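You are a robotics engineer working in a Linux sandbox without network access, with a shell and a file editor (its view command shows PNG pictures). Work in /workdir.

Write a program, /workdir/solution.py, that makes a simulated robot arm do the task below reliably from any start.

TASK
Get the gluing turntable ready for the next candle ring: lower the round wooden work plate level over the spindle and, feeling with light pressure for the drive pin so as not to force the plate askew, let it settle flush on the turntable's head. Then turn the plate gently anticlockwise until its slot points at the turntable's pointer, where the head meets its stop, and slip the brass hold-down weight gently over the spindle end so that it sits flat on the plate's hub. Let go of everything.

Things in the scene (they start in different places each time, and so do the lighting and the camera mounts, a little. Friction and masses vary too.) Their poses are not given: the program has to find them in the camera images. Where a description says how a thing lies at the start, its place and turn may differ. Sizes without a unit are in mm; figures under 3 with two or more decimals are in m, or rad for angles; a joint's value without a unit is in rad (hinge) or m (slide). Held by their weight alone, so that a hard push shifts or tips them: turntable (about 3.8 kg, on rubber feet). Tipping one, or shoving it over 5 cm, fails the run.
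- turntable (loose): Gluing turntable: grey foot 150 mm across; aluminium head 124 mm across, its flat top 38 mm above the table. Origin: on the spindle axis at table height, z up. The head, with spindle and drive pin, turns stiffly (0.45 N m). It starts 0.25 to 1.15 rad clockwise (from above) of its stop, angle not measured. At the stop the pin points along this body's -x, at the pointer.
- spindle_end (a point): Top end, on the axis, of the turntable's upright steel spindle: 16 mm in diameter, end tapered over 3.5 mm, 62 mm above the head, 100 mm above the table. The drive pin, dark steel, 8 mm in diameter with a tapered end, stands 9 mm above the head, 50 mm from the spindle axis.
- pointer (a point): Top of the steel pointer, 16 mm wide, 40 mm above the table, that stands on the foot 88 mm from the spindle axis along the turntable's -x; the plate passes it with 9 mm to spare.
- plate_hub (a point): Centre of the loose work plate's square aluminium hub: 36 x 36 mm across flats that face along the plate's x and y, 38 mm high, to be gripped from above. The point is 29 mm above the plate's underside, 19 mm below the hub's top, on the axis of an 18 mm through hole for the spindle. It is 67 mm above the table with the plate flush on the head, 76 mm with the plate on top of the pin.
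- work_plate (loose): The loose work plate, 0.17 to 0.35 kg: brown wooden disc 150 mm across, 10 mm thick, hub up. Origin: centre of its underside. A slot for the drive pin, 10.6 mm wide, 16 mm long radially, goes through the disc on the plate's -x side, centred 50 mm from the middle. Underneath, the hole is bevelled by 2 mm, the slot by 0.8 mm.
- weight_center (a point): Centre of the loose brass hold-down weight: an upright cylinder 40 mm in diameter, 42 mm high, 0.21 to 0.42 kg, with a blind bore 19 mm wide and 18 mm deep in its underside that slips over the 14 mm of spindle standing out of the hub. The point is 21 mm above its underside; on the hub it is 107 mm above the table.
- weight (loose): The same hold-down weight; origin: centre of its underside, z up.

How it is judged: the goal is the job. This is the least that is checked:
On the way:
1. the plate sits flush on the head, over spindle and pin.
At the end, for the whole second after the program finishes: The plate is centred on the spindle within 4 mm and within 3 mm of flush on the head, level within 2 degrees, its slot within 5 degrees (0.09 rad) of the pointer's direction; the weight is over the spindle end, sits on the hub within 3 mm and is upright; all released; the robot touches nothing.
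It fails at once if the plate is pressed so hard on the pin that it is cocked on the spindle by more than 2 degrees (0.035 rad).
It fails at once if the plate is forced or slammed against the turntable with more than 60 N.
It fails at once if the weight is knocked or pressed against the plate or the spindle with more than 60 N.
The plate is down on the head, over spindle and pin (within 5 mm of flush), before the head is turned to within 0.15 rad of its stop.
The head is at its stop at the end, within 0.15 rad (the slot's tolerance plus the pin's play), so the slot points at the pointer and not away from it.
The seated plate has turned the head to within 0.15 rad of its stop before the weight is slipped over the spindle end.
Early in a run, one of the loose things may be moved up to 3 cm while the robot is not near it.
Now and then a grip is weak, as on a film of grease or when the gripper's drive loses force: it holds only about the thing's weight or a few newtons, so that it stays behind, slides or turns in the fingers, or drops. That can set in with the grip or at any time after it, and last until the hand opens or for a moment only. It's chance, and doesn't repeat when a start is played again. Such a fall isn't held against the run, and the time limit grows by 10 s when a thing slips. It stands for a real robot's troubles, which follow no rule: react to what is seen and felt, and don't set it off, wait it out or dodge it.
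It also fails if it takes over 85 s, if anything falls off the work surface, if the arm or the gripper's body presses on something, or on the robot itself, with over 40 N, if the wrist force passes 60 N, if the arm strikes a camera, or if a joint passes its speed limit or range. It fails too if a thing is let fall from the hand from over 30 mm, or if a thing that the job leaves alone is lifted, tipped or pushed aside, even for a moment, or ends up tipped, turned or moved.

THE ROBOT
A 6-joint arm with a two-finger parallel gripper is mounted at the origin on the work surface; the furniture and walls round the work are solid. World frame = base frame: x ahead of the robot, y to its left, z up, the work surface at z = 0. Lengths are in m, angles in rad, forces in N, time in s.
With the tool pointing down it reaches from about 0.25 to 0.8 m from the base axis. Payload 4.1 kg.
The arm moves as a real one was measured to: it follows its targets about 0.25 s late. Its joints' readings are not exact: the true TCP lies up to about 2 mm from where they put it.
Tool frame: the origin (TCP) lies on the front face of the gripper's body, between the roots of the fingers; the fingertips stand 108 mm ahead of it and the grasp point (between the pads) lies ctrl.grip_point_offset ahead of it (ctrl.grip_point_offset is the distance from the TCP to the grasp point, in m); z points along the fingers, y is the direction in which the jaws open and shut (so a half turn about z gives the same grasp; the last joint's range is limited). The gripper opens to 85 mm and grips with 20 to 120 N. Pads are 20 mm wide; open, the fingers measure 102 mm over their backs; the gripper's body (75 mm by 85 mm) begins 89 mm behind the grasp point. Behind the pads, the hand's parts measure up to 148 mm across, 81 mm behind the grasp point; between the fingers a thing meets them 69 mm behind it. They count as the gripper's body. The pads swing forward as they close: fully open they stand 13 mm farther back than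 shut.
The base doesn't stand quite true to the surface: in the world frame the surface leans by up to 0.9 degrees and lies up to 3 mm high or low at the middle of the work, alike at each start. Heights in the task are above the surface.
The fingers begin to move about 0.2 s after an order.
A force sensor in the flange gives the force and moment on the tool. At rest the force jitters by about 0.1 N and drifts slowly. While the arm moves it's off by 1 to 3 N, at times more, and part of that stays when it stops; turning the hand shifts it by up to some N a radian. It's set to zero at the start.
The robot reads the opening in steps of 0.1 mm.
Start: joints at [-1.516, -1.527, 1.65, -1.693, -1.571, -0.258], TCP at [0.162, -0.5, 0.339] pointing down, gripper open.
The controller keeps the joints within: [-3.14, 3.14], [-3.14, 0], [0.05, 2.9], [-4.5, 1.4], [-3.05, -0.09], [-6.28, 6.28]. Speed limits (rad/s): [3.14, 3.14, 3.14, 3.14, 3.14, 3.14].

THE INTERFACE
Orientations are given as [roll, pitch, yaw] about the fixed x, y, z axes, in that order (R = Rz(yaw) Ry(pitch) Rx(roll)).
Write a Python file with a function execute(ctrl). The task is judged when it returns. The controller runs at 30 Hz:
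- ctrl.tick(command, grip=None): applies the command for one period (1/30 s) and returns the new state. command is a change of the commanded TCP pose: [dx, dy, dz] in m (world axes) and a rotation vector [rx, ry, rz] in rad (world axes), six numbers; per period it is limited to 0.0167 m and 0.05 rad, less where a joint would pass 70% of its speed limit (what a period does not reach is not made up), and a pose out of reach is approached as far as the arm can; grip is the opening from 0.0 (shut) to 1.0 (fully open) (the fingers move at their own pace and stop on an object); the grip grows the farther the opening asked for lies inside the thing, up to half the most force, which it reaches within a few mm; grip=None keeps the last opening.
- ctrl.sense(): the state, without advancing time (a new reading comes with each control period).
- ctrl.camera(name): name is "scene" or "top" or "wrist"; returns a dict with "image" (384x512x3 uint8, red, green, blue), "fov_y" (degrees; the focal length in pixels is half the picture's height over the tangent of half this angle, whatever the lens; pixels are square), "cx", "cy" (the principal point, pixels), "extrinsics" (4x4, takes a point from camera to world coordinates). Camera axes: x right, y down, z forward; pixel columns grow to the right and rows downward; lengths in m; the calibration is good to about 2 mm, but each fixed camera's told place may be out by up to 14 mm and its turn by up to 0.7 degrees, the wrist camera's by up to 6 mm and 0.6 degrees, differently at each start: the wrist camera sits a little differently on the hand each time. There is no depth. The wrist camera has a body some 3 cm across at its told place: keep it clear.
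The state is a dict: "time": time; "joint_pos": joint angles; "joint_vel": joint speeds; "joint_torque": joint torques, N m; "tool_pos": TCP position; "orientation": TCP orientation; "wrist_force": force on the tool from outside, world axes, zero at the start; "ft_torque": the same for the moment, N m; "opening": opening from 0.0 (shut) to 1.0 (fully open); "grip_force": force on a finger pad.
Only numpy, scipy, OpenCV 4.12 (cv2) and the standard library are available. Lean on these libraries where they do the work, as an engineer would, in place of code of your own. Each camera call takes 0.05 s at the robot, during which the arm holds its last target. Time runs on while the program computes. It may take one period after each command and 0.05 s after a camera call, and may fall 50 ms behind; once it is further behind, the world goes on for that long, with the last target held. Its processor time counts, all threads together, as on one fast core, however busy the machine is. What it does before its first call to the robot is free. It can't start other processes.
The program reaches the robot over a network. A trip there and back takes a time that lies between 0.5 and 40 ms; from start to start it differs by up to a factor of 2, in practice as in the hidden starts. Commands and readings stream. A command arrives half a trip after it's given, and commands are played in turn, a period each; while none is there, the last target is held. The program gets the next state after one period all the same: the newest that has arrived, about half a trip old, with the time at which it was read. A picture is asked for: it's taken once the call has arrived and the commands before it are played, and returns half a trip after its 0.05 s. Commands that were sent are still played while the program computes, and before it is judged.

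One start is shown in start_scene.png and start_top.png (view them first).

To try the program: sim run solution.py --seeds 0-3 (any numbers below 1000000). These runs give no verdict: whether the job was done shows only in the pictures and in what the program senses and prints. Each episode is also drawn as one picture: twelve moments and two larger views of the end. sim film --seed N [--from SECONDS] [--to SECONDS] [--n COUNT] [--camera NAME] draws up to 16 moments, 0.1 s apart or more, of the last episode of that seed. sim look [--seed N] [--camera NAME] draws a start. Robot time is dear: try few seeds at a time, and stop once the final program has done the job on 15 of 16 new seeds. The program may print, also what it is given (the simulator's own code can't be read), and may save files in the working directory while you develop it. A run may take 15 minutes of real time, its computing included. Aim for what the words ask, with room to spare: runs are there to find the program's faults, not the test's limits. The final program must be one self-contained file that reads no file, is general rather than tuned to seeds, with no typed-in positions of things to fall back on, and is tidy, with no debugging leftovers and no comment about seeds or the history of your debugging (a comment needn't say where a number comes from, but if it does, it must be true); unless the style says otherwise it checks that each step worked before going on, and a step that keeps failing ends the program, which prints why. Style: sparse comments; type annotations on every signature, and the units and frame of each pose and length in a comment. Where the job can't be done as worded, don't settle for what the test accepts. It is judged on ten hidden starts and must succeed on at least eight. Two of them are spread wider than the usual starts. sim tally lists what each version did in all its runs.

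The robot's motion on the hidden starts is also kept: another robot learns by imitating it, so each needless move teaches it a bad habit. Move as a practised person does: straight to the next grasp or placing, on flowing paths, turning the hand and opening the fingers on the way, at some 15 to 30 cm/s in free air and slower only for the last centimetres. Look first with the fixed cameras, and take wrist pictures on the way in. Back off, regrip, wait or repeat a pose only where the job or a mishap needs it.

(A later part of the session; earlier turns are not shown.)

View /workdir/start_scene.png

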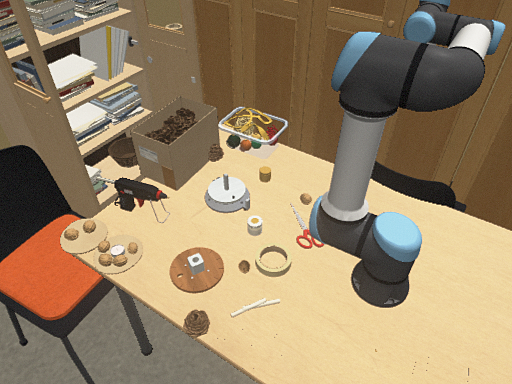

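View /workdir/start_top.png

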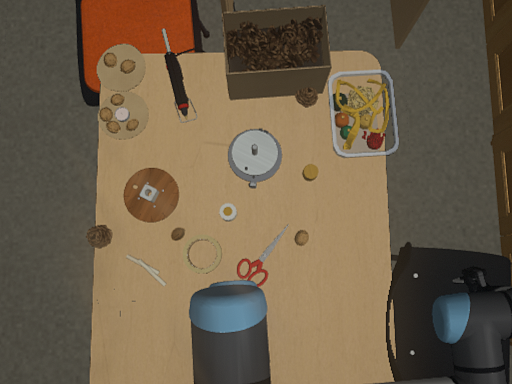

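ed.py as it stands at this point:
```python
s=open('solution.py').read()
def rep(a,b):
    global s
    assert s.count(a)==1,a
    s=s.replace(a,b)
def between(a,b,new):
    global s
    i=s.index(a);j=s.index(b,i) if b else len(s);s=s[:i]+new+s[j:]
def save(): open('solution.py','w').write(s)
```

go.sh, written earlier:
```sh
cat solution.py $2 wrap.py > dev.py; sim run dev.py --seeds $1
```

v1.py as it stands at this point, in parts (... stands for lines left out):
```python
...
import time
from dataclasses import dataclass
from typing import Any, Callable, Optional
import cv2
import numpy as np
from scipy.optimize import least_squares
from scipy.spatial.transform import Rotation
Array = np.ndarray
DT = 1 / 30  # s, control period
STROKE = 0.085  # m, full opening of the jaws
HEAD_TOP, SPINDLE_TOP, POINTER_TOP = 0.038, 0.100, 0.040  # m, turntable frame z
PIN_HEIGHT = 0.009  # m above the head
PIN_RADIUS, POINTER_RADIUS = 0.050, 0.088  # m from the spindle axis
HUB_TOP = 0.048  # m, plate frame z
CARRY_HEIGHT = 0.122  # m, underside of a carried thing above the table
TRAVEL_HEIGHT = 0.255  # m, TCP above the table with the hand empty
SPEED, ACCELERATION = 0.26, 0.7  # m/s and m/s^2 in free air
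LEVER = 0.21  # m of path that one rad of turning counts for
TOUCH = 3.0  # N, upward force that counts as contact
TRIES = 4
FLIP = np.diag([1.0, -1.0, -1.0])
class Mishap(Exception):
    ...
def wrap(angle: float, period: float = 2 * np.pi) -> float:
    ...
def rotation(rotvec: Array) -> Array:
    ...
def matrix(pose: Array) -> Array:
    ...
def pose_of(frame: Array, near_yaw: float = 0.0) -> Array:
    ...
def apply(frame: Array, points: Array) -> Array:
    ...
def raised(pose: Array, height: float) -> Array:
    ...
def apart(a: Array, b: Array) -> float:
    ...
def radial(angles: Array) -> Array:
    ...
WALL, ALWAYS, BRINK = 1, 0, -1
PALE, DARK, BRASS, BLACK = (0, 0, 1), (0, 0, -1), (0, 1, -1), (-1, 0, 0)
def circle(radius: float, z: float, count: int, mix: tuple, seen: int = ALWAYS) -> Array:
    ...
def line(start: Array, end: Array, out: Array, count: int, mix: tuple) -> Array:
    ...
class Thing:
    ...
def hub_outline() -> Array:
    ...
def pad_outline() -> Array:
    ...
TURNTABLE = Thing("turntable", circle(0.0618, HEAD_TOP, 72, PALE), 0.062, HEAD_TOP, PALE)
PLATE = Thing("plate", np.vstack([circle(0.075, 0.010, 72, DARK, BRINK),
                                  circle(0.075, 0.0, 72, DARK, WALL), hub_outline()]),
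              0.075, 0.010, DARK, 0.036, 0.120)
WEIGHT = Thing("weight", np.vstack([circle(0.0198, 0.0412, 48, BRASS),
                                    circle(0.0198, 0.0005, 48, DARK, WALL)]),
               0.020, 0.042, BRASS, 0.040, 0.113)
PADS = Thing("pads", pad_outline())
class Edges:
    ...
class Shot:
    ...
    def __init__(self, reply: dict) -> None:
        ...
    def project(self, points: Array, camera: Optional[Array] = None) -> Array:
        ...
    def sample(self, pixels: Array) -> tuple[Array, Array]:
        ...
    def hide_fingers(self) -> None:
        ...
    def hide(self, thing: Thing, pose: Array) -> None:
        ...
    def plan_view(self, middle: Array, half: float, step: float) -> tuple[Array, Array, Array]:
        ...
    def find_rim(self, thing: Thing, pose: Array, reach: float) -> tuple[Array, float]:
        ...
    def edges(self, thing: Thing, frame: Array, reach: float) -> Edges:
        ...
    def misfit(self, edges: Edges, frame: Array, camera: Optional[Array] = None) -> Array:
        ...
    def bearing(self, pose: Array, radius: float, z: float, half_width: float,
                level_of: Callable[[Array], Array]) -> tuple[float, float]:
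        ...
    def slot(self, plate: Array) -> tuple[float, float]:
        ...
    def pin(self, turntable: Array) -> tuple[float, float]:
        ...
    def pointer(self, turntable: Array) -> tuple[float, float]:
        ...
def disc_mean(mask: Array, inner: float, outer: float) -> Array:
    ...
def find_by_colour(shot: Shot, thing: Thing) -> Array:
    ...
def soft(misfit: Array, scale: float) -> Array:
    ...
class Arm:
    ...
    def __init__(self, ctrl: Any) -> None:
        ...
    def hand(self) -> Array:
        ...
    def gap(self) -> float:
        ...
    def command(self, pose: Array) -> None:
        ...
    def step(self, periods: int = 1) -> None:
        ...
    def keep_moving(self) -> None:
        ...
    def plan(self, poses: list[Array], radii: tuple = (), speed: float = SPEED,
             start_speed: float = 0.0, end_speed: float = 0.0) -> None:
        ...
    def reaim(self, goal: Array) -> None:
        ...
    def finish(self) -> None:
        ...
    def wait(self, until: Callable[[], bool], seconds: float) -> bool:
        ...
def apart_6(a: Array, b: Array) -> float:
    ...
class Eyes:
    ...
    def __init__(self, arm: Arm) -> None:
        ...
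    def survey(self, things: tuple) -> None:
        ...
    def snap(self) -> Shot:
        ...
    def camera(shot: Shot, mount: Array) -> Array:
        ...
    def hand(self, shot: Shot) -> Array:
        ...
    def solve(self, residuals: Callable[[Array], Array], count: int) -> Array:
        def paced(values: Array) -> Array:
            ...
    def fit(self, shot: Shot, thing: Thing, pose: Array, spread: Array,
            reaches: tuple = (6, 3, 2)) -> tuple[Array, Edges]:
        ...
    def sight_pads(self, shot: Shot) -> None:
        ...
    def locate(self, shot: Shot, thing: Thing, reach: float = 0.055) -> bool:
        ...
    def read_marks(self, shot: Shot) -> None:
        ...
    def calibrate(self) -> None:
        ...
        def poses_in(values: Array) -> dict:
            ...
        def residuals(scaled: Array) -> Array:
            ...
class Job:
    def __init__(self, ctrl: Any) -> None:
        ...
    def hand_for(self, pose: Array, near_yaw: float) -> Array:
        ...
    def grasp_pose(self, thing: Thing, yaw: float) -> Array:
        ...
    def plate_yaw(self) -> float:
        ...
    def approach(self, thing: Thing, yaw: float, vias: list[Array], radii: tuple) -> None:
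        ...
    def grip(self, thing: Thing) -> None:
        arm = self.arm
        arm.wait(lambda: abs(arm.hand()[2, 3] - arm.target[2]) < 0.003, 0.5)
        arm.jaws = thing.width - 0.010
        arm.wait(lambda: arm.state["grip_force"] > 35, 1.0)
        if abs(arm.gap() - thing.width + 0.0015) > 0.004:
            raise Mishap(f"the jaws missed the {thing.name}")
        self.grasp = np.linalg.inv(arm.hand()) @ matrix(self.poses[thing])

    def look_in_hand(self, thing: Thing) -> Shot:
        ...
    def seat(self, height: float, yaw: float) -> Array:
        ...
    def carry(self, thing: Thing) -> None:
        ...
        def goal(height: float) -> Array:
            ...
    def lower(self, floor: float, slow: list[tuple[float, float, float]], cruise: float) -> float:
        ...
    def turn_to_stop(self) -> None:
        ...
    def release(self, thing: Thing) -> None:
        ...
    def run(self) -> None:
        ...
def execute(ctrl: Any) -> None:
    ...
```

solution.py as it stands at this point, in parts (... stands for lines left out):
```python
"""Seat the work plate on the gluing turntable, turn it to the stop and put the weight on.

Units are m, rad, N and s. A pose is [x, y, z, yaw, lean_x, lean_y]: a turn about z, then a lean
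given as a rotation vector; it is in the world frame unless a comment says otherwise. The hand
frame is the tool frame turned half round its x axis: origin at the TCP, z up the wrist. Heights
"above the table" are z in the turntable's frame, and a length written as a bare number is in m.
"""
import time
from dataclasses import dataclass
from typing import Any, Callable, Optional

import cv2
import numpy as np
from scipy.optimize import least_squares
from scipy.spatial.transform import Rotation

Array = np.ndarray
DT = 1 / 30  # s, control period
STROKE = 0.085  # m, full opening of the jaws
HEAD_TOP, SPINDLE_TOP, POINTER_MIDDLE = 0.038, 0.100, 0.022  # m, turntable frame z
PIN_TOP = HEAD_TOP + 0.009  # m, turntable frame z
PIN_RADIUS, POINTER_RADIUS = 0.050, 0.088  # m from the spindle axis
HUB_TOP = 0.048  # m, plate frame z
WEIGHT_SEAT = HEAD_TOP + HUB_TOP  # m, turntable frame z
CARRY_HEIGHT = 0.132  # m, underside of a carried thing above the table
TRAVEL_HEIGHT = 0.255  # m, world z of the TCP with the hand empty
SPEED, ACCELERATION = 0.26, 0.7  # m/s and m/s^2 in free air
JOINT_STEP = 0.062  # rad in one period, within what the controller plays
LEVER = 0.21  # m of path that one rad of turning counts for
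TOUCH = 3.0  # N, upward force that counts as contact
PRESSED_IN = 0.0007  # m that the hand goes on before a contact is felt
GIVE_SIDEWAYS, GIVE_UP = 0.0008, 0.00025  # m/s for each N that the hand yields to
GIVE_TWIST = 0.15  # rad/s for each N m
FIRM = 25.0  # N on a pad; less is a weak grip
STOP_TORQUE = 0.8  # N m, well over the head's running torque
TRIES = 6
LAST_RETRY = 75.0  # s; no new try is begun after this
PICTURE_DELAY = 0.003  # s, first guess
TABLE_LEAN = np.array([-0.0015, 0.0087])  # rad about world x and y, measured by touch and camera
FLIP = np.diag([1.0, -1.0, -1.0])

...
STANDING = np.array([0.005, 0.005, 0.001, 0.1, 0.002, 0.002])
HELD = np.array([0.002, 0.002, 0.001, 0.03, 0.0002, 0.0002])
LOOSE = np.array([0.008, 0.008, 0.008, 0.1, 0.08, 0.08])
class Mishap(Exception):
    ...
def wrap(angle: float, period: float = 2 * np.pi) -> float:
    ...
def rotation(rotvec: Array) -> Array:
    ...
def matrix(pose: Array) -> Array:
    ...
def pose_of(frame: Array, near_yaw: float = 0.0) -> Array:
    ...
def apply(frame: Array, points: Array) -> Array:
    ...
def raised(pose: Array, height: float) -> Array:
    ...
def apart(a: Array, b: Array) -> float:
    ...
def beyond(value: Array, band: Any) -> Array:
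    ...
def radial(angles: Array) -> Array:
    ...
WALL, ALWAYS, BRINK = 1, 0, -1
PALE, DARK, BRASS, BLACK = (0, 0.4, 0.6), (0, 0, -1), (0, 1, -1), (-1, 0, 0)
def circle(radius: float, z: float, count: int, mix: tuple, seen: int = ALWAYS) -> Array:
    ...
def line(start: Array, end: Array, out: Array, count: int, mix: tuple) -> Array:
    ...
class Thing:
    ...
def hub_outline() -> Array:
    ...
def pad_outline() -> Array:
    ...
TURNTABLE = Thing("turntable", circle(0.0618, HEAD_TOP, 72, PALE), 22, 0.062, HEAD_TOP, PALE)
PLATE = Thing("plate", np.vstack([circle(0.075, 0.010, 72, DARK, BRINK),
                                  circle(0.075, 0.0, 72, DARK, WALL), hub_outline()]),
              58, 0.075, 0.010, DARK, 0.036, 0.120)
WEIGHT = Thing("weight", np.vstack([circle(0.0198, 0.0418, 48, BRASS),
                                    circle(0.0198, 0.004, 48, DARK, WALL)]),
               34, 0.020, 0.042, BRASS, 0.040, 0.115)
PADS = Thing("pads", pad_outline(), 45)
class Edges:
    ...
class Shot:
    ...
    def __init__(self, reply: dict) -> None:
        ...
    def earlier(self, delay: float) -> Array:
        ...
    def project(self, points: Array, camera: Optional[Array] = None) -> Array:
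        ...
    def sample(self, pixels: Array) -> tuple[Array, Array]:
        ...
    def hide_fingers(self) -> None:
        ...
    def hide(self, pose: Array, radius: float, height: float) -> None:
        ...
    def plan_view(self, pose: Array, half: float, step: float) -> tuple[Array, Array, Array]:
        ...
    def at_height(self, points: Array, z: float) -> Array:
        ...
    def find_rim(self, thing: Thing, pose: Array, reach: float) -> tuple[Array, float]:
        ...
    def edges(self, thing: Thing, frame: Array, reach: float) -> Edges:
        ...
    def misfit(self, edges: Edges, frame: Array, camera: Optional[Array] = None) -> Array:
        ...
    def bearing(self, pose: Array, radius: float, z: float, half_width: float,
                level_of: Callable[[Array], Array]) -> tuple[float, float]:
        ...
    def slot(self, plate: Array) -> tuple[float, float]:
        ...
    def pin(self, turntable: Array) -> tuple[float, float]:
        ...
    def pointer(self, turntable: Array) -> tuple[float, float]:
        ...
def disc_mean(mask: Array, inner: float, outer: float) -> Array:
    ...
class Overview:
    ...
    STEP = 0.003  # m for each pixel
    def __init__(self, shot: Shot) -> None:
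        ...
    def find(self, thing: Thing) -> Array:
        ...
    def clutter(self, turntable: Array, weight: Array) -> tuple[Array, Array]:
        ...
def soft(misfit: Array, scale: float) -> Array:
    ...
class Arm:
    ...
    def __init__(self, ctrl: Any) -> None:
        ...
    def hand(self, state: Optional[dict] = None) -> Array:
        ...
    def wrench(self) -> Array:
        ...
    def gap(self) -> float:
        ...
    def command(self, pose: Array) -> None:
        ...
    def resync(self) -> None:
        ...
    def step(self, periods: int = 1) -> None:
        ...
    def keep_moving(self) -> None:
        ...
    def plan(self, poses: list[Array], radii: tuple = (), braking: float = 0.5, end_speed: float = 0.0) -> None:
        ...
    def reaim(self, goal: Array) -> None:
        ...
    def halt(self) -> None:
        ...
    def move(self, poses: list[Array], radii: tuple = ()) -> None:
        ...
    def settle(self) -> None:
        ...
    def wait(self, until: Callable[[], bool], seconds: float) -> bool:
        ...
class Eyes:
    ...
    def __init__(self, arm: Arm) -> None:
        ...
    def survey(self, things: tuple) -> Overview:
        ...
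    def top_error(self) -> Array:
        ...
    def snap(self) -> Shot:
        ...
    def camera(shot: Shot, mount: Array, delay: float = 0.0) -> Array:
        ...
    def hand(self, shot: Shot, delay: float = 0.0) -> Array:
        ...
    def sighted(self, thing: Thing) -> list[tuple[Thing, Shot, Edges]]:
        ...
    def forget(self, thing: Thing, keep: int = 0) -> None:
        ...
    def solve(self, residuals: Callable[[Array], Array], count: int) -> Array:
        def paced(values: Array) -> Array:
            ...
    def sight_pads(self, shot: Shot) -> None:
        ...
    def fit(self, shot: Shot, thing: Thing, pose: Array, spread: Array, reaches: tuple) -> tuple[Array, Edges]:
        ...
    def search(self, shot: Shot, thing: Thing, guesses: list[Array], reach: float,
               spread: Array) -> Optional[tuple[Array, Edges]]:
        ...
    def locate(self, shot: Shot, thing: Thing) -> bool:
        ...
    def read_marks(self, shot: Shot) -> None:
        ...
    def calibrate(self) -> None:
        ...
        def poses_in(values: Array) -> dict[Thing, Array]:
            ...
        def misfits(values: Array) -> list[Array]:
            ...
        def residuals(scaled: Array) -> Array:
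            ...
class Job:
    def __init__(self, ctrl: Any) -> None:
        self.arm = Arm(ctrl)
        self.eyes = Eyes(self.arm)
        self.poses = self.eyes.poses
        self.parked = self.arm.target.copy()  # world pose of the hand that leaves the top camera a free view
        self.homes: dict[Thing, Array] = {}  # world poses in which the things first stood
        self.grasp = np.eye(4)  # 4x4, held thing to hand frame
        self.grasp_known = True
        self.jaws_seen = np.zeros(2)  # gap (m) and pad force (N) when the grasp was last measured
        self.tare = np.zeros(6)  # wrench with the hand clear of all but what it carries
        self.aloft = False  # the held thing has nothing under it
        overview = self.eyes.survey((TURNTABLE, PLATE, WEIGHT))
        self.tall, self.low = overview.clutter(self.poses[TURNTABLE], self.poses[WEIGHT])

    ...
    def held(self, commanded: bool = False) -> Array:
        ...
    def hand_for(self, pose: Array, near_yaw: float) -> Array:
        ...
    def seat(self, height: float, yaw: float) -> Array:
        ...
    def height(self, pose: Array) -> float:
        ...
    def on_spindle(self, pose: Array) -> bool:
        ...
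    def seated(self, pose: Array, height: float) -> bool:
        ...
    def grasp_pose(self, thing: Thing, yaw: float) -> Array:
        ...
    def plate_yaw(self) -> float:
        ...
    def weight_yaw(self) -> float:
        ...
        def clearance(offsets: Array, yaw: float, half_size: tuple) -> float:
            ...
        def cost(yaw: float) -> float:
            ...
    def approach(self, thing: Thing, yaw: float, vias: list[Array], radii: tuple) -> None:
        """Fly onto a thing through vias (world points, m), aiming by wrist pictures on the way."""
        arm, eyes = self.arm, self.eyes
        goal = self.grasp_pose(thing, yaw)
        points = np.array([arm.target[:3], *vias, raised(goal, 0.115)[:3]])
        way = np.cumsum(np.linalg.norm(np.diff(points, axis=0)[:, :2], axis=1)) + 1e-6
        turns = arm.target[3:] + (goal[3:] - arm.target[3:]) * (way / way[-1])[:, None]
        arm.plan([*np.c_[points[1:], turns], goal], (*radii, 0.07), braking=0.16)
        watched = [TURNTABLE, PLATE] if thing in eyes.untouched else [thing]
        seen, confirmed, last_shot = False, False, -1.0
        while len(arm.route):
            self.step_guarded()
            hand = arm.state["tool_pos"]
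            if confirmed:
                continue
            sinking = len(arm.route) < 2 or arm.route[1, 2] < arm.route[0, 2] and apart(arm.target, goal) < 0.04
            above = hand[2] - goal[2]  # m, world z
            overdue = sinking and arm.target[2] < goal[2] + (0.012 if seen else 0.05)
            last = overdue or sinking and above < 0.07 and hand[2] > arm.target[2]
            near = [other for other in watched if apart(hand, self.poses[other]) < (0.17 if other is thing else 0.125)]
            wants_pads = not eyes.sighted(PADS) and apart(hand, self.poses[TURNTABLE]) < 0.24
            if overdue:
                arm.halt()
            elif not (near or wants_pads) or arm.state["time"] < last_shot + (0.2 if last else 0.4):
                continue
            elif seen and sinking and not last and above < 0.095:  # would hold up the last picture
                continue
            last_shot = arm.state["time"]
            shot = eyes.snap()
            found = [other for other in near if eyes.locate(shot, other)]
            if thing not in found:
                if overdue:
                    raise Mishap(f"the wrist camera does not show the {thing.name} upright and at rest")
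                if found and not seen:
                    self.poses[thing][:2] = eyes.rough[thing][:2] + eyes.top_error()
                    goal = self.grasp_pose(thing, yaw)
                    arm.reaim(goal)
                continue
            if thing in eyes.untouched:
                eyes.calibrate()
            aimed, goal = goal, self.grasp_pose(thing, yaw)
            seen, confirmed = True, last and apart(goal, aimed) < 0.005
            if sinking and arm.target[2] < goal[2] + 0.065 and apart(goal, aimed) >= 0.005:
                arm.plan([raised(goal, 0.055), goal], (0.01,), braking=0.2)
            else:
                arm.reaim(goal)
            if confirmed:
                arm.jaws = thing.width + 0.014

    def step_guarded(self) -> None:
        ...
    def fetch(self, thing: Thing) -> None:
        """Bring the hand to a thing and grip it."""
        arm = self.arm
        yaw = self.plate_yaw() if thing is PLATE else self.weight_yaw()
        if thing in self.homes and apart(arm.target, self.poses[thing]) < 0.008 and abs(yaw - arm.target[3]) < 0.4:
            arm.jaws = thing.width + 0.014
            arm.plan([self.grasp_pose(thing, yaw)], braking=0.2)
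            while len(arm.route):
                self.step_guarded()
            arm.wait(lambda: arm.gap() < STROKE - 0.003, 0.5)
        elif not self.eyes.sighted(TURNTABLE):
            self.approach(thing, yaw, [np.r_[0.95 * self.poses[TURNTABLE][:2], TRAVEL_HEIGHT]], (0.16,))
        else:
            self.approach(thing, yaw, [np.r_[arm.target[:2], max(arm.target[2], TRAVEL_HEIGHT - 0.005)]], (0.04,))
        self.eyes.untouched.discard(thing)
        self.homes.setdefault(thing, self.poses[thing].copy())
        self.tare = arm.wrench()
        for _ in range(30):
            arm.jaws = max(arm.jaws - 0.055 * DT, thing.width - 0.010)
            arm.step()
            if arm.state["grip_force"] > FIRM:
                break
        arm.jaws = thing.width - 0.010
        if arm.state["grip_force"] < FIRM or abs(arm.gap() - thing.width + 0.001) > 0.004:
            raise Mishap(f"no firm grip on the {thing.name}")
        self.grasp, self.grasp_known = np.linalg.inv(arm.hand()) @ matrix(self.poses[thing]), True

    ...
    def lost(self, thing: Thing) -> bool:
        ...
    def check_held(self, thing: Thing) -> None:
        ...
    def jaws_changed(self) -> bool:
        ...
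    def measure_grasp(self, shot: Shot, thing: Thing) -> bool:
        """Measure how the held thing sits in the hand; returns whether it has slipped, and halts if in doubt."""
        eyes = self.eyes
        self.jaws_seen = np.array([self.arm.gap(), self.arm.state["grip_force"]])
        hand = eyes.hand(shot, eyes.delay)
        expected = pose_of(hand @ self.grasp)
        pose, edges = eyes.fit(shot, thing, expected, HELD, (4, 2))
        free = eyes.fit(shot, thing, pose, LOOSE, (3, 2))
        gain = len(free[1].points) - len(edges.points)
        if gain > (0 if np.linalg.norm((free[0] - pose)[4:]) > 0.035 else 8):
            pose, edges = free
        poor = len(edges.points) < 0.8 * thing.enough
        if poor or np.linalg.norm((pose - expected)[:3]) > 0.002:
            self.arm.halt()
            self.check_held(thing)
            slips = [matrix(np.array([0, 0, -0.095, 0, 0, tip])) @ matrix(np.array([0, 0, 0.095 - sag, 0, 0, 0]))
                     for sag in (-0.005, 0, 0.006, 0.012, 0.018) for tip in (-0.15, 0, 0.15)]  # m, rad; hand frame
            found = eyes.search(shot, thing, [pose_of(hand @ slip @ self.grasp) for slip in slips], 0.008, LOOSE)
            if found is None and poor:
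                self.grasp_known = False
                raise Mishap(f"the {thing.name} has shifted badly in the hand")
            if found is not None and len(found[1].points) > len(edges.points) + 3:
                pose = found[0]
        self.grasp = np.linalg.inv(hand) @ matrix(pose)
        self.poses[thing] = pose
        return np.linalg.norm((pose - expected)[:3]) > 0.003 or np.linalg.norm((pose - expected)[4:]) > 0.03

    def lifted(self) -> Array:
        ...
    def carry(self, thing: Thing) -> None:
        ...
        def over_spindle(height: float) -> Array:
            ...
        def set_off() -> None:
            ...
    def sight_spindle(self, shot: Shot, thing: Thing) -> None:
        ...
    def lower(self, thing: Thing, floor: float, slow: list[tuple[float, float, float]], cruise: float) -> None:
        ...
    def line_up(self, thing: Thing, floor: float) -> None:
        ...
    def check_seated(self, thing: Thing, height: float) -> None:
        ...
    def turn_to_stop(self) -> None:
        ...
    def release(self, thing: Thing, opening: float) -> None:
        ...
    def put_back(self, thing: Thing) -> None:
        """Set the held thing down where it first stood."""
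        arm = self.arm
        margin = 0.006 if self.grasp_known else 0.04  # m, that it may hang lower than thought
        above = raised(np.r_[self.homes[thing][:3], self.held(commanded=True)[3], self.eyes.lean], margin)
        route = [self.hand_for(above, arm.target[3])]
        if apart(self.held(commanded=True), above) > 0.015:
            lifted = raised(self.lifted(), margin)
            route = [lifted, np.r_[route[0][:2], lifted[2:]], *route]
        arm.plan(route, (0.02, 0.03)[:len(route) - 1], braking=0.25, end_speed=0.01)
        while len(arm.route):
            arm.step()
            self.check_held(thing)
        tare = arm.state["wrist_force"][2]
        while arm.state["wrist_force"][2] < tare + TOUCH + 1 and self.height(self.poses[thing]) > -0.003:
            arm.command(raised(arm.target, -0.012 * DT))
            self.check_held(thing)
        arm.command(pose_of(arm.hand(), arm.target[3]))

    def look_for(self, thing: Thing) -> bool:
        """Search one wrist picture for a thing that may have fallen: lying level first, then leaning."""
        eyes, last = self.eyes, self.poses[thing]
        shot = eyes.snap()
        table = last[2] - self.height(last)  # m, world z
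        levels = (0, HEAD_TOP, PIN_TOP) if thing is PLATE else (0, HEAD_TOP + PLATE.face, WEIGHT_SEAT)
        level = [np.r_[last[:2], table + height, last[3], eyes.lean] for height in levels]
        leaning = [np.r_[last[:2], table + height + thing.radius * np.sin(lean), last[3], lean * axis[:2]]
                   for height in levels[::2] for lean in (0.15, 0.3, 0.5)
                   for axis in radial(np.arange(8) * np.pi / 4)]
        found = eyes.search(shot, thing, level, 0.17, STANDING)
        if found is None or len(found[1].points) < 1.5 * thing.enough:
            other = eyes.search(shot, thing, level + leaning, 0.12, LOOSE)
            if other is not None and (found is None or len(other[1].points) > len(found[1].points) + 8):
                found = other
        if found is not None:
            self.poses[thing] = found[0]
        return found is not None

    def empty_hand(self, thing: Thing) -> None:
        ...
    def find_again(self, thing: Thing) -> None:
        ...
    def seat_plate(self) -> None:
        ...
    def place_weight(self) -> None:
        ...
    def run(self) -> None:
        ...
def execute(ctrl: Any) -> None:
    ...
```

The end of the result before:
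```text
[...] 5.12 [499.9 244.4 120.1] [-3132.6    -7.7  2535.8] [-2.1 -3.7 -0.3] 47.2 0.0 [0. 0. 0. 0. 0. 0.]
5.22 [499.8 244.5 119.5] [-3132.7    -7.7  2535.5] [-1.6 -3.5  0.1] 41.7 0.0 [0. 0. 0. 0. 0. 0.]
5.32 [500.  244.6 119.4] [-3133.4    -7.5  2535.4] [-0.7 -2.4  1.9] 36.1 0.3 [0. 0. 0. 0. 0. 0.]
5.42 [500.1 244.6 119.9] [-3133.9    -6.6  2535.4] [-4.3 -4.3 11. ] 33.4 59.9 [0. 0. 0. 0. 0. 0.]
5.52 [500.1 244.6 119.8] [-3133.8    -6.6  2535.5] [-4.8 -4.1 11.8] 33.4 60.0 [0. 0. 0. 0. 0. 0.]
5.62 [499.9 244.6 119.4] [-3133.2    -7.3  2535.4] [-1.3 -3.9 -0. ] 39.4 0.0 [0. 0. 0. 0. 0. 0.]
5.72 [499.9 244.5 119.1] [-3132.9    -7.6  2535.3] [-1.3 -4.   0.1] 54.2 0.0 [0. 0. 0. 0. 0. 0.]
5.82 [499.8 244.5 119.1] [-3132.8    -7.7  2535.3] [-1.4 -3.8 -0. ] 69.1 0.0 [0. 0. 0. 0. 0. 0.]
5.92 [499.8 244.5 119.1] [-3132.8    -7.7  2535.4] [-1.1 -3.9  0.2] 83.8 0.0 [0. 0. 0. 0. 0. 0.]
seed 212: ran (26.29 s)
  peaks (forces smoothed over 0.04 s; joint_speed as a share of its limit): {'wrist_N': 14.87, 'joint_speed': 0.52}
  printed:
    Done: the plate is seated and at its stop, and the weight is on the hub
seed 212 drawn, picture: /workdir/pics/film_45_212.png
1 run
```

```bash
cd /workdir && awk 'length>120{print FILENAME": "FNR}' solution.py; sim run solution.py --seeds 220-223 | grep -v drawn
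```

```bash
cd /workdir && sim run solution.py --seeds 224-227 | grep -v drawn
```

```text
seed 220: ran (27.05 s)
  peaks (forces smoothed over 0.04 s; joint_speed as a share of its limit): {'wrist_N': 13.39, 'joint_speed': 0.5}
  printed:
    Done: the plate is seated and at its stop, and the weight is on the hub
seed 221: ran (24.23 s, 0.07 s of it while the program computed)
  peaks (forces smoothed over 0.04 s; joint_speed as a share of its limit): {'wrist_N': 13.05, 'joint_speed': 0.48}
  printed:
    Done: the plate is seated and at its stop, and the weight is on the hub
seed 222: ran (24.87 s)
  peaks (forces smoothed over 0.04 s; joint_speed as a share of its limit): {'wrist_N': 15.23, 'joint_speed': 0.28}
  printed:
    Done: the plate is seated and at its stop, and the weight is on the hub
seed 223: ran (26.4 s)
  peaks (forces smoothed over 0.04 s; joint_speed as a share of its limit): {'wrist_N': 12.55, 'joint_speed': 0.49}
  printed:
    Done: the plate is seated and at its stop, and the weight is on the hub
4 run
```

```text
seed 224: ran (23.97 s, 0.05 s of it while the program computed)
  peaks (forces smoothed over 0.04 s; joint_speed as a share of its limit): {'wrist_N': 11.07, 'joint_speed': 0.26}
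  printed:
    Done: the plate is seated and at its stop, and the weight is on the hub
seed 225: ran (24.67 s)
  peaks (forces smoothed over 0.04 s; joint_speed as a share of its limit): {'wrist_N': 11.96, 'joint_speed': 0.52}
  printed:
    Done: the plate is seated and at its stop, and the weight is on the hub
seed 226: ran (24.07 s)
  peaks (forces smoothed over 0.04 s; joint_speed as a share of its limit): {'wrist_N': 13.44, 'joint_speed': 0.49}
  printed:
    Done: the plate is seated and at its stop, and the weight is on the hub
seed 227: ran (25.3 s)
  peaks (forces smoothed over 0.04 s; joint_speed as a share of its limit): {'wrist_N': 12.63, 'joint_speed': 0.36}
  printed:
    Done: the plate is seated and at its stop, and the weight is on the hub
4 run
```

```bash
cd /workdir && sim run solution.py --seeds 228-231 | grep -v drawn
```

```text
seed 228: stopped at 19.47 s: the force at the wrist passed 60 N (19.47 s)
  peaks (forces smoothed over 0.04 s; joint_speed as a share of its limit): {'wrist_N': 60.39, 'joint_speed': 0.37}
  printed:
    19.0 s, try 1: the grip on the weight is weak
seed 229: ran (29.44 s, 0.14 s of it while the program computed)
  peaks (forces smoothed over 0.04 s; joint_speed as a share of its limit): {'wrist_N': 13.86, 'joint_speed': 0.51}
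  printed:
    6.1 s, try 1: the plate slipped out of the hand
    Done: the plate is seated and at its stop, and the weight is on the hub
seed 230: ran (25.13 s)
  peaks (forces smoothed over 0.04 s; joint_speed as a share of its limit): {'wrist_N': 15.26, 'joint_speed': 0.3}
  printed:
    Done: the plate is seated and at its stop, and the weight is on the hub
seed 231: ran (23.68 s)
  peaks (forces smoothed over 0.04 s; joint_speed as a share of its limit): {'wrist_N': 14.43, 'joint_speed': 0.25}
  printed:
    Done: the plate is seated and at its stop, and the weight is on the hub
4 run
```

```bash
cd /workdir && sim film --seed 228 --from 17.95 --to 19.47 --n 16 --camera wrist; sim film --seed 228 --from 17.95 --to 19.47 --n 16 --camera scene; ls -t pics | head -8
```

```text
picture: /workdir/pics/part_6_228.png
picture: /workdir/pics/part_7_228.png
part_7_228.png
part_6_228.png
film_57_231.png
film_57_230.png
film_57_229.png
film_57_228.png
film_53_227.png
film_53_226.png
```

View /workdir/pics/part_6_228.png

View /workdir/pics/film_57_228.png

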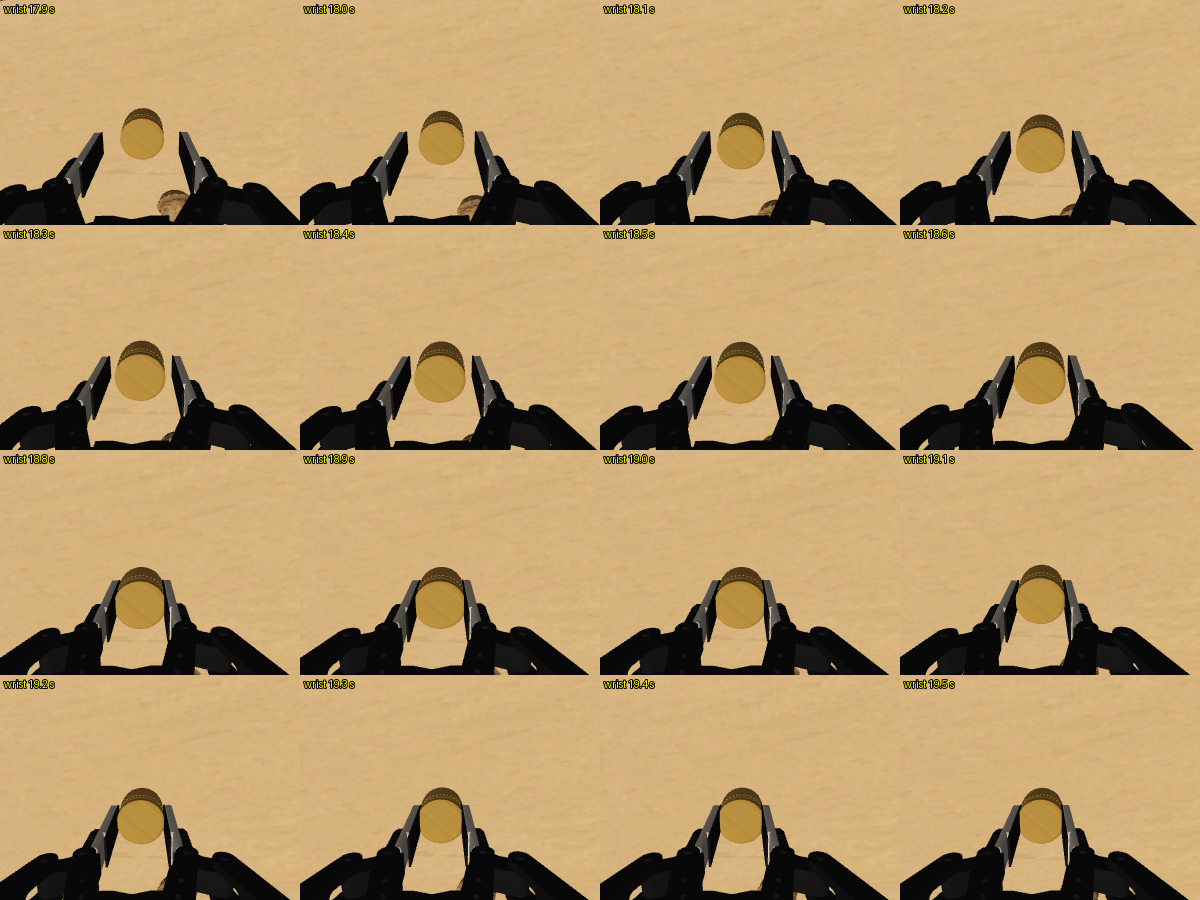

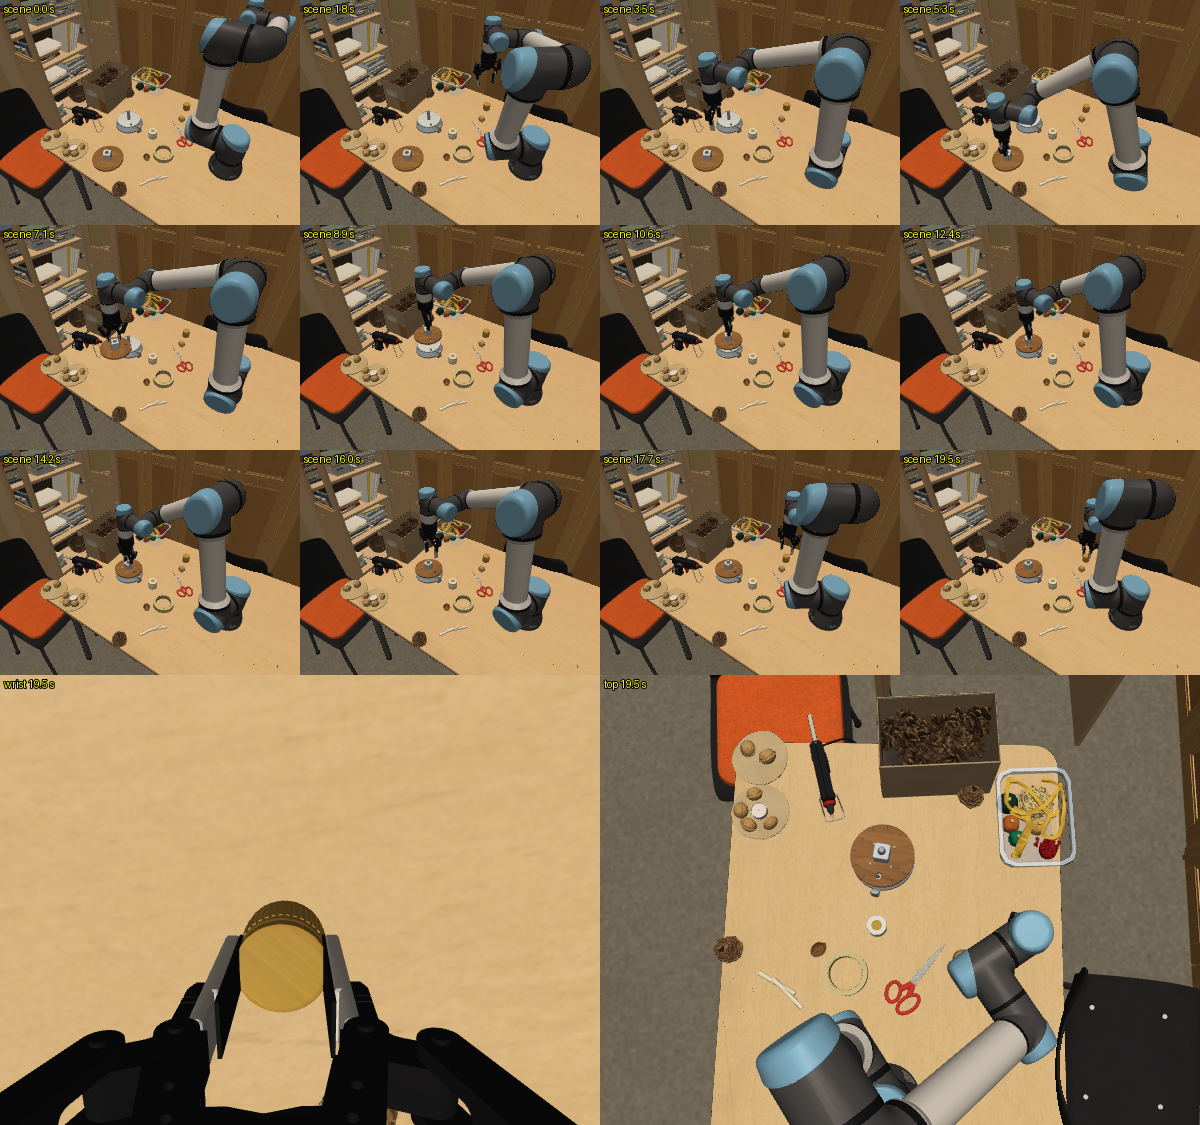

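```bash
cd /workdir && python3 - <<'E'
from ed import *
between('''        """Set the held thing down where it first stood."""''','''    def look_for(''','''        """Set the held thing down where it first stood, feeling for the table as it may hang low."""
        arm = self.arm
        arm.settle()
        with suppress(Mishap):
            self.measure_grasp(self.eyes.snap(), thing)
        self.check_held(thing)
        now = self.held(commanded=True)
        if self.height(now) < 0.002:
            return
        above = raised(np.r_[self.homes[thing][:3], now[3], self.eyes.lean], min(self.height(now), MOST_SAG))
        route = [self.hand_for(above, arm.target[3])]
        if apart(now, above) > 0.015:
            lifted, over = (raised(pose, 0.01) for pose in (self.lifted(), self.lifted()))
            route = [lifted, np.r_[route[0][:2], lifted[2:]], *route]
        arm.plan(route, (0.02, 0.03)[:len(route) - 1], braking=0.25, end_speed=0.02)
        while len(arm.route):
            arm.step()
            self.check_held(thing)
        tare = arm.state["wrist_force"][2]
        while arm.state["wrist_force"][2] < tare + TOUCH + 1 and self.height(self.poses[thing]) > -0.003:
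            speed = 0.02 if self.height(self.held(commanded=True)) > 0.003 else 0.008  # m/s
            arm.command(raised(arm.target, -speed * DT))
            self.check_held(thing)
        arm.command(pose_of(arm.hand(), arm.target[3]))

''')
rep('''            lifted, over = (raised(pose, 0.01) for pose in (self.lifted(), self.lifted()))
''','''            lifted = raised(self.lifted(), 0.01)
''')
rep('''        self.grasp_known = True
''','')
rep('''        self.grasp, self.grasp_known = np.linalg.inv(arm.hand()) @ matrix(self.poses[thing]), True
''','''        self.grasp = np.linalg.inv(arm.hand()) @ matrix(self.poses[thing])
''')
rep('''                self.grasp_known = False
''','')
rep("import time\n","import time\nfrom contextlib import suppress\n")
rep("STOP_TORQUE = 0.8","MOST_SAG = 0.035  # m that a thing can slide down and still hang in the fingers\nSTOP_TORQUE = 0.8")
rep("(-0.005, 0, 0.006, 0.012, 0.018)","(-0.005, 0, 0.007, 0.014, 0.022)")
rep('''            arm.plan([self.grasp_pose(thing, yaw)], braking=0.2)
''','''            goal = self.grasp_pose(thing, yaw)
            arm.plan([np.r_[goal[:2], arm.target[2], goal[3:]], goal], (0.01,), braking=0.2)
''')
save()
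E
tail -n 30 f2.py f3.py f4.py
```

```text
==> f2.py <==

# emulated losses of grip: PLAN = [(thing, phase test, seconds, opening)]
_init=Job.__init__
def init(self,c):
    global JOB; JOB=self; _init(self,c)
Job.__init__=init
_ev={'until':0,'k':0}
def HOOK(s,grip):
    j=JOB
    if s['time']<_ev['until']: return _ev['g']
    if _ev['k']<len(PLAN) and s['grip_force']>30:
        th,test,dur,gap=PLAN[_ev['k']]
        if th in j.homes and (th is WEIGHT or WEIGHT not in j.homes) and test(j,j.held()):
            _ev.update(until=s['time']+dur,g=gap/STROKE,k=_ev['k']+1);print('INJECT',s['time'],np.round(j.held()*1e3));return _ev['g']
    return grip

==> f3.py <==

# emulated losses of grip: PLAN = [(thing, phase test, seconds, opening)]
_init=Job.__init__
def init(self,c):
    global JOB; JOB=self; _init(self,c)
Job.__init__=init
_ev={'until':0,'k':0}
def HOOK(s,grip):
    j=JOB
    if s['time']<_ev['until']: return _ev['g']
    if _ev['k']<len(PLAN) and s['grip_force']>30:
        th,test,dur,gap=PLAN[_ev['k']]
        if th in j.homes and (th is WEIGHT or WEIGHT not in j.homes) and test(j,j.held()):
            _ev.update(until=s['time']+dur,g=gap/STROKE,k=_ev['k']+1);print('INJECT',s['time'],np.round(j.held()*1e3));return _ev['g']
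    return grip
PLAN=[(PLATE,lambda j,p:j.on_spindle(p) and j.height(p)<.066,.25,.040),
      (WEIGHT,lambda j,p:j.aloft and apart(p,j.homes[WEIGHT])>.004,.6,.05)]

==> f4.py <==

# emulated losses of grip: PLAN = [(thing, phase test, seconds, opening)]
_init=Job.__init__
def init(self,c):
    global JOB; JOB=self; _init(self,c)
Job.__init__=init
_ev={'until':0,'k':0}
def HOOK(s,grip):
    j=JOB
    if s['time']<_ev['until']: return _ev['g']
    if _ev['k']<len(PLAN) and s['grip_force']>30:
        th,test,dur,gap=PLAN[_ev['k']]
        if th in j.homes and (th is WEIGHT or WEIGHT not in j.homes) and test(j,j.held()):
            _ev.update(until=s['time']+dur,g=gap/STROKE,k=_ev['k']+1);print('INJECT',s['time'],np.round(j.held()*1e3));return _ev['g']
    return grip
PLAN=[(PLATE,lambda j,p:j.aloft and apart(p,j.poses[TURNTABLE])<.125,.45,.046),
 (WEIGHT,lambda j,p:j.aloft and apart(p,j.homes[WEIGHT])>.02,.24,.044)]
```

```bash
cd /workdir && cat f2.py > f5.py && cat >> f5.py <<'E'
PLAN=[(PLATE,lambda j,p:j.aloft,.26,.040),(WEIGHT,lambda j,p:j.aloft,.26,.044),(WEIGHT,lambda j,p:j.aloft and p[2]>.004,.22,.044)]
_ch=Job.check_held; _once=set()
def _check(self,thing):
    _ch(self,thing)
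    if thing not in _once and self.aloft and apart(self.poses[thing],self.homes[thing])>.04:
        _once.add(thing); raise Mishap('injected alarm')
Job.check_held=_check
_pb=Job.put_back
def _put(self,thing):
    print('put_back from',round(self.arm.state['time'],2),round(self.height(self.held(True))*1e3,1)); _pb(self,thing)
    print('  ended',round(self.arm.state['time'],2),round(self.height(self.held())*1e3,1),np.round(pose_of(self.grasp)*1e3,1),np.round(self.arm.wrench()[:3],1))
Job.put_back=_put
E
sh go.sh 228 f5.py
```

```text
seed 228: ran (44.41 s, 0.43 s of it while the program computed)
  peaks (forces smoothed over 0.04 s; joint_speed as a share of its limit): {'wrist_N': 15.44, 'joint_speed': 0.34}
  printed:
    runs/025_198.pkl
    INJECT 5.375 [  485.   270.    -2. -1008.    -2.    11.]
    5.6 s, try 1: the grip on the plate is weak
    put_back from 5.61 20.6
      ended 6.96 -0.6 [   -0.1    -0.   -138.2 -1572.4     1.     -0.4] [-1.1  0.5  8.4]
    9.8 s, try 2: injected alarm
    put_back from 9.76 132.0
      ended 13.76 -0.6 [    0.     -0.   -120.7 -1571.9     0.1     0.5] [-0.7  0.3  8.4]
    INJECT 28.2167 [ 335. -259.    0.   21.   -0.   12.]
    28.4 s, try 1: the grip on the weight is weak
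    put_back from 28.45 25.2
    INJECT 28.7833 [ 335. -259.   24.   21.    1.   13.]
      ended 28.88 -0.1 [  -0.5   -0.3 -139.  1747.6   -3.     9. ] [-1.2 -0.4 -2.1]
    31.6 s, try 2: injected alarm
    put_back from 31.65 132.0
      ended 36.05 -2.5 [  -0.6   -0.1 -117.6 1769.    -0.5    0.5] [-2.6  2.7 12. ]
    Done: the plate is seated and at its stop, and the weight is on the hub
seed 228 drawn, picture: /workdir/pics/film_58_228.png
1 run
```

```bash
cd /workdir && awk 'length>120{print FILENAME": "FNR}' solution.py; grep -n grasp_known solution.py; sim run solution.py --seeds 240-243 | grep -v drawn
```

```bash
cd /workdir && sim run solution.py --seeds 244-247 | grep -v drawn
```

```text
seed 240: ran (23.3 s, 0.05 s of it while the program computed)
  peaks (forces smoothed over 0.04 s; joint_speed as a share of its limit): {'wrist_N': 13.8, 'joint_speed': 0.24}
  printed:
    Done: the plate is seated and at its stop, and the weight is on the hub
seed 241: ran (25.22 s)
  peaks (forces smoothed over 0.04 s; joint_speed as a share of its limit): {'wrist_N': 14.8, 'joint_speed': 0.21}
  printed:
    Done: the plate is seated and at its stop, and the weight is on the hub
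seed 242: ran (24.34 s)
  peaks (forces smoothed over 0.04 s; joint_speed as a share of its limit): {'wrist_N': 11.04, 'joint_speed': 0.38}
  printed:
    Done: the plate is seated and at its stop, and the weight is on the hub
seed 243: ran (25.6 s)
  peaks (forces smoothed over 0.04 s; joint_speed as a share of its limit): {'wrist_N': 11.61, 'joint_speed': 0.33}
  printed:
    Done: the plate is seated and at its stop, and the weight is on the hub
4 run
```

```text
seed 244: ran (24.89 s)
  peaks (forces smoothed over 0.04 s; joint_speed as a share of its limit): {'wrist_N': 12.09, 'joint_speed': 0.51}
  printed:
    Done: the plate is seated and at its stop, and the weight is on the hub
seed 245: ran (24.93 s)
  peaks (forces smoothed over 0.04 s; joint_speed as a share of its limit): {'wrist_N': 13.18, 'joint_speed': 0.5}
  printed:
    Done: the plate is seated and at its stop, and the weight is on the hub
seed 246: ran (25.52 s)
  peaks (forces smoothed over 0.04 s; joint_speed as a share of its limit): {'wrist_N': 14.11, 'joint_speed': 0.52}
  printed:
    Done: the plate is seated and at its stop, and the weight is on the hub
seed 247: ran (25.32 s)
  peaks (forces smoothed over 0.04 s; joint_speed as a share of its limit): {'wrist_N': 12.31, 'joint_speed': 0.22}
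  printed:
    Done: the plate is seated and at its stop, and the weight is on the hub
4 run
```

```bash
cd /workdir && sim run solution.py --seeds 248-251 | grep -v drawn
```

```text
seed 248: ran (25.79 s)
  peaks (forces smoothed over 0.04 s; joint_speed as a share of its limit): {'wrist_N': 10.73, 'joint_speed': 0.35}
  printed:
    Done: the plate is seated and at its stop, and the weight is on the hub
seed 249: ran (24.48 s)
  peaks (forces smoothed over 0.04 s; joint_speed as a share of its limit): {'wrist_N': 12.33, 'joint_speed': 0.2}
  printed:
    Done: the plate is seated and at its stop, and the weight is on the hub
seed 250: ran (26.07 s, 0.05 s of it while the program computed)
  peaks (forces smoothed over 0.04 s; joint_speed as a share of its limit): {'wrist_N': 12.69, 'joint_speed': 0.52}
  printed:
    Done: the plate is seated and at its stop, and the weight is on the hub
seed 251: ran (23.39 s, 0.14 s of it while the program computed)
  peaks (forces smoothed over 0.04 s; joint_speed as a share of its limit): {'wrist_N': 12.08, 'joint_speed': 0.27}
  printed:
    Done: the plate is seated and at its stop, and the weight is on the hub
4 run
```

```bash
cd /workdir && sim run solution.py --seeds 252-255 | grep -v drawn; python3 - <<'E'
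import glob,cv2,numpy as np
ims=[]
for s in range(240,256):
    im=cv2.imread(sorted(glob.glob(f'/workdir/pics/film_*_{s}.png'))[-1])[675:,:600][60:380,130:470].copy()
    cv2.putText(im,str(s),(5,20),0,0.7,(0,0,0),2);ims.append(im)
cv2.imwrite('/workdir/m.png',np.vstack([np.hstack(ims[i:i+4]) for i in range(0,16,4)]))
E
sim tally
```

View /workdir/m.png

```text
seed 252: ran (25.67 s, 0.05 s of it while the program computed)
  peaks (forces smoothed over 0.04 s; joint_speed as a share of its limit): {'wrist_N': 14.29, 'joint_speed': 0.37}
  printed:
    Done: the plate is seated and at its stop, and the weight is on the hub
seed 253: ran (24.97 s)
  peaks (forces smoothed over 0.04 s; joint_speed as a share of its limit): {'wrist_N': 11.81, 'joint_speed': 0.38}
  printed:
    Done: the plate is seated and at its stop, and the weight is on the hub
seed 254: ran (24.28 s)
  peaks (forces smoothed over 0.04 s; joint_speed as a share of its limit): {'wrist_N': 11.68, 'joint_speed': 0.2}
  printed:
    Done: the plate is seated and at its stop, and the weight is on the hub
seed 255: ran (25.07 s)
  peaks (forces smoothed over 0.04 s; joint_speed as a share of its limit): {'wrist_N': 16.29, 'joint_speed': 0.52}
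  printed:
    Done: the plate is seated and at its stop, and the weight is on the hub
4 run
versions 1-9: 21 runs
version 10, dev.py: 1 runs, on seeds 106; peak wrist force 50 N, highest fall 12 mm
version 11, dev.py: 1 runs, on seeds 107; peak wrist force 25 N, highest fall 91 mm
version 12, dev.py: 1 runs, on seeds 108; peak wrist force 12 N, highest fall 55 mm
version 13, dev.py: 2 runs, on seeds 109-110; peak wrist force 22 N, highest fall 103 mm
version 14, solution.py: 4 runs, on seeds 200-203; peak wrist force 16 N, highest fall 0 mm
version 15, dev.py: 1 runs, on seeds 201; peak wrist force 10 N, highest fall 0 mm
version 16, solution.py: 11 runs, on seeds 201,204-213; peak wrist force 68 N, highest fall 0 mm
version 17, dev.py: 1 runs, on seeds 212; peak wrist force 13 N, highest fall 0 mm
version 18, dev.py: 1 runs, on seeds 212; peak wrist force 13 N, highest fall 0 mm
version 19, solution.py: 13 runs, on seeds 212,220-231; peak wrist force 60 N, highest fall 0 mm
version 20, dev.py: 1 runs, on seeds 228; peak wrist force 15 N, highest fall 1 mm
version 21, solution.py as it stands: 16 runs, on seeds 240-255; peak wrist force 16 N, highest fall 0 mm
```

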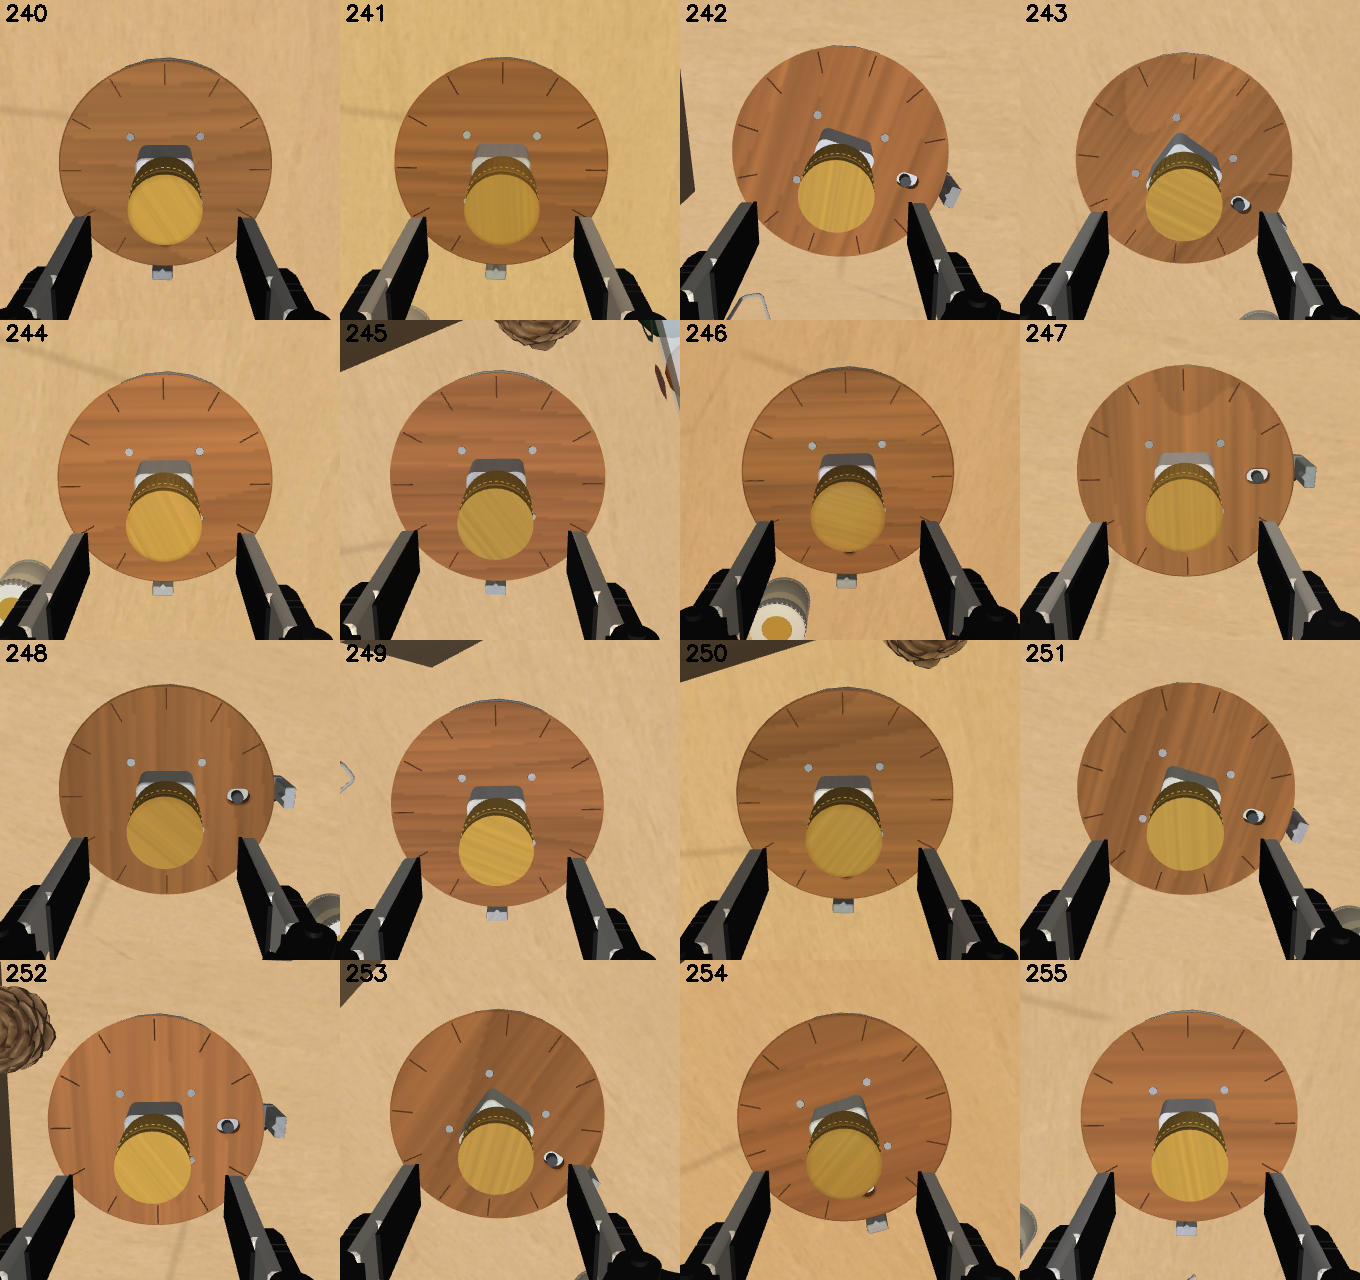

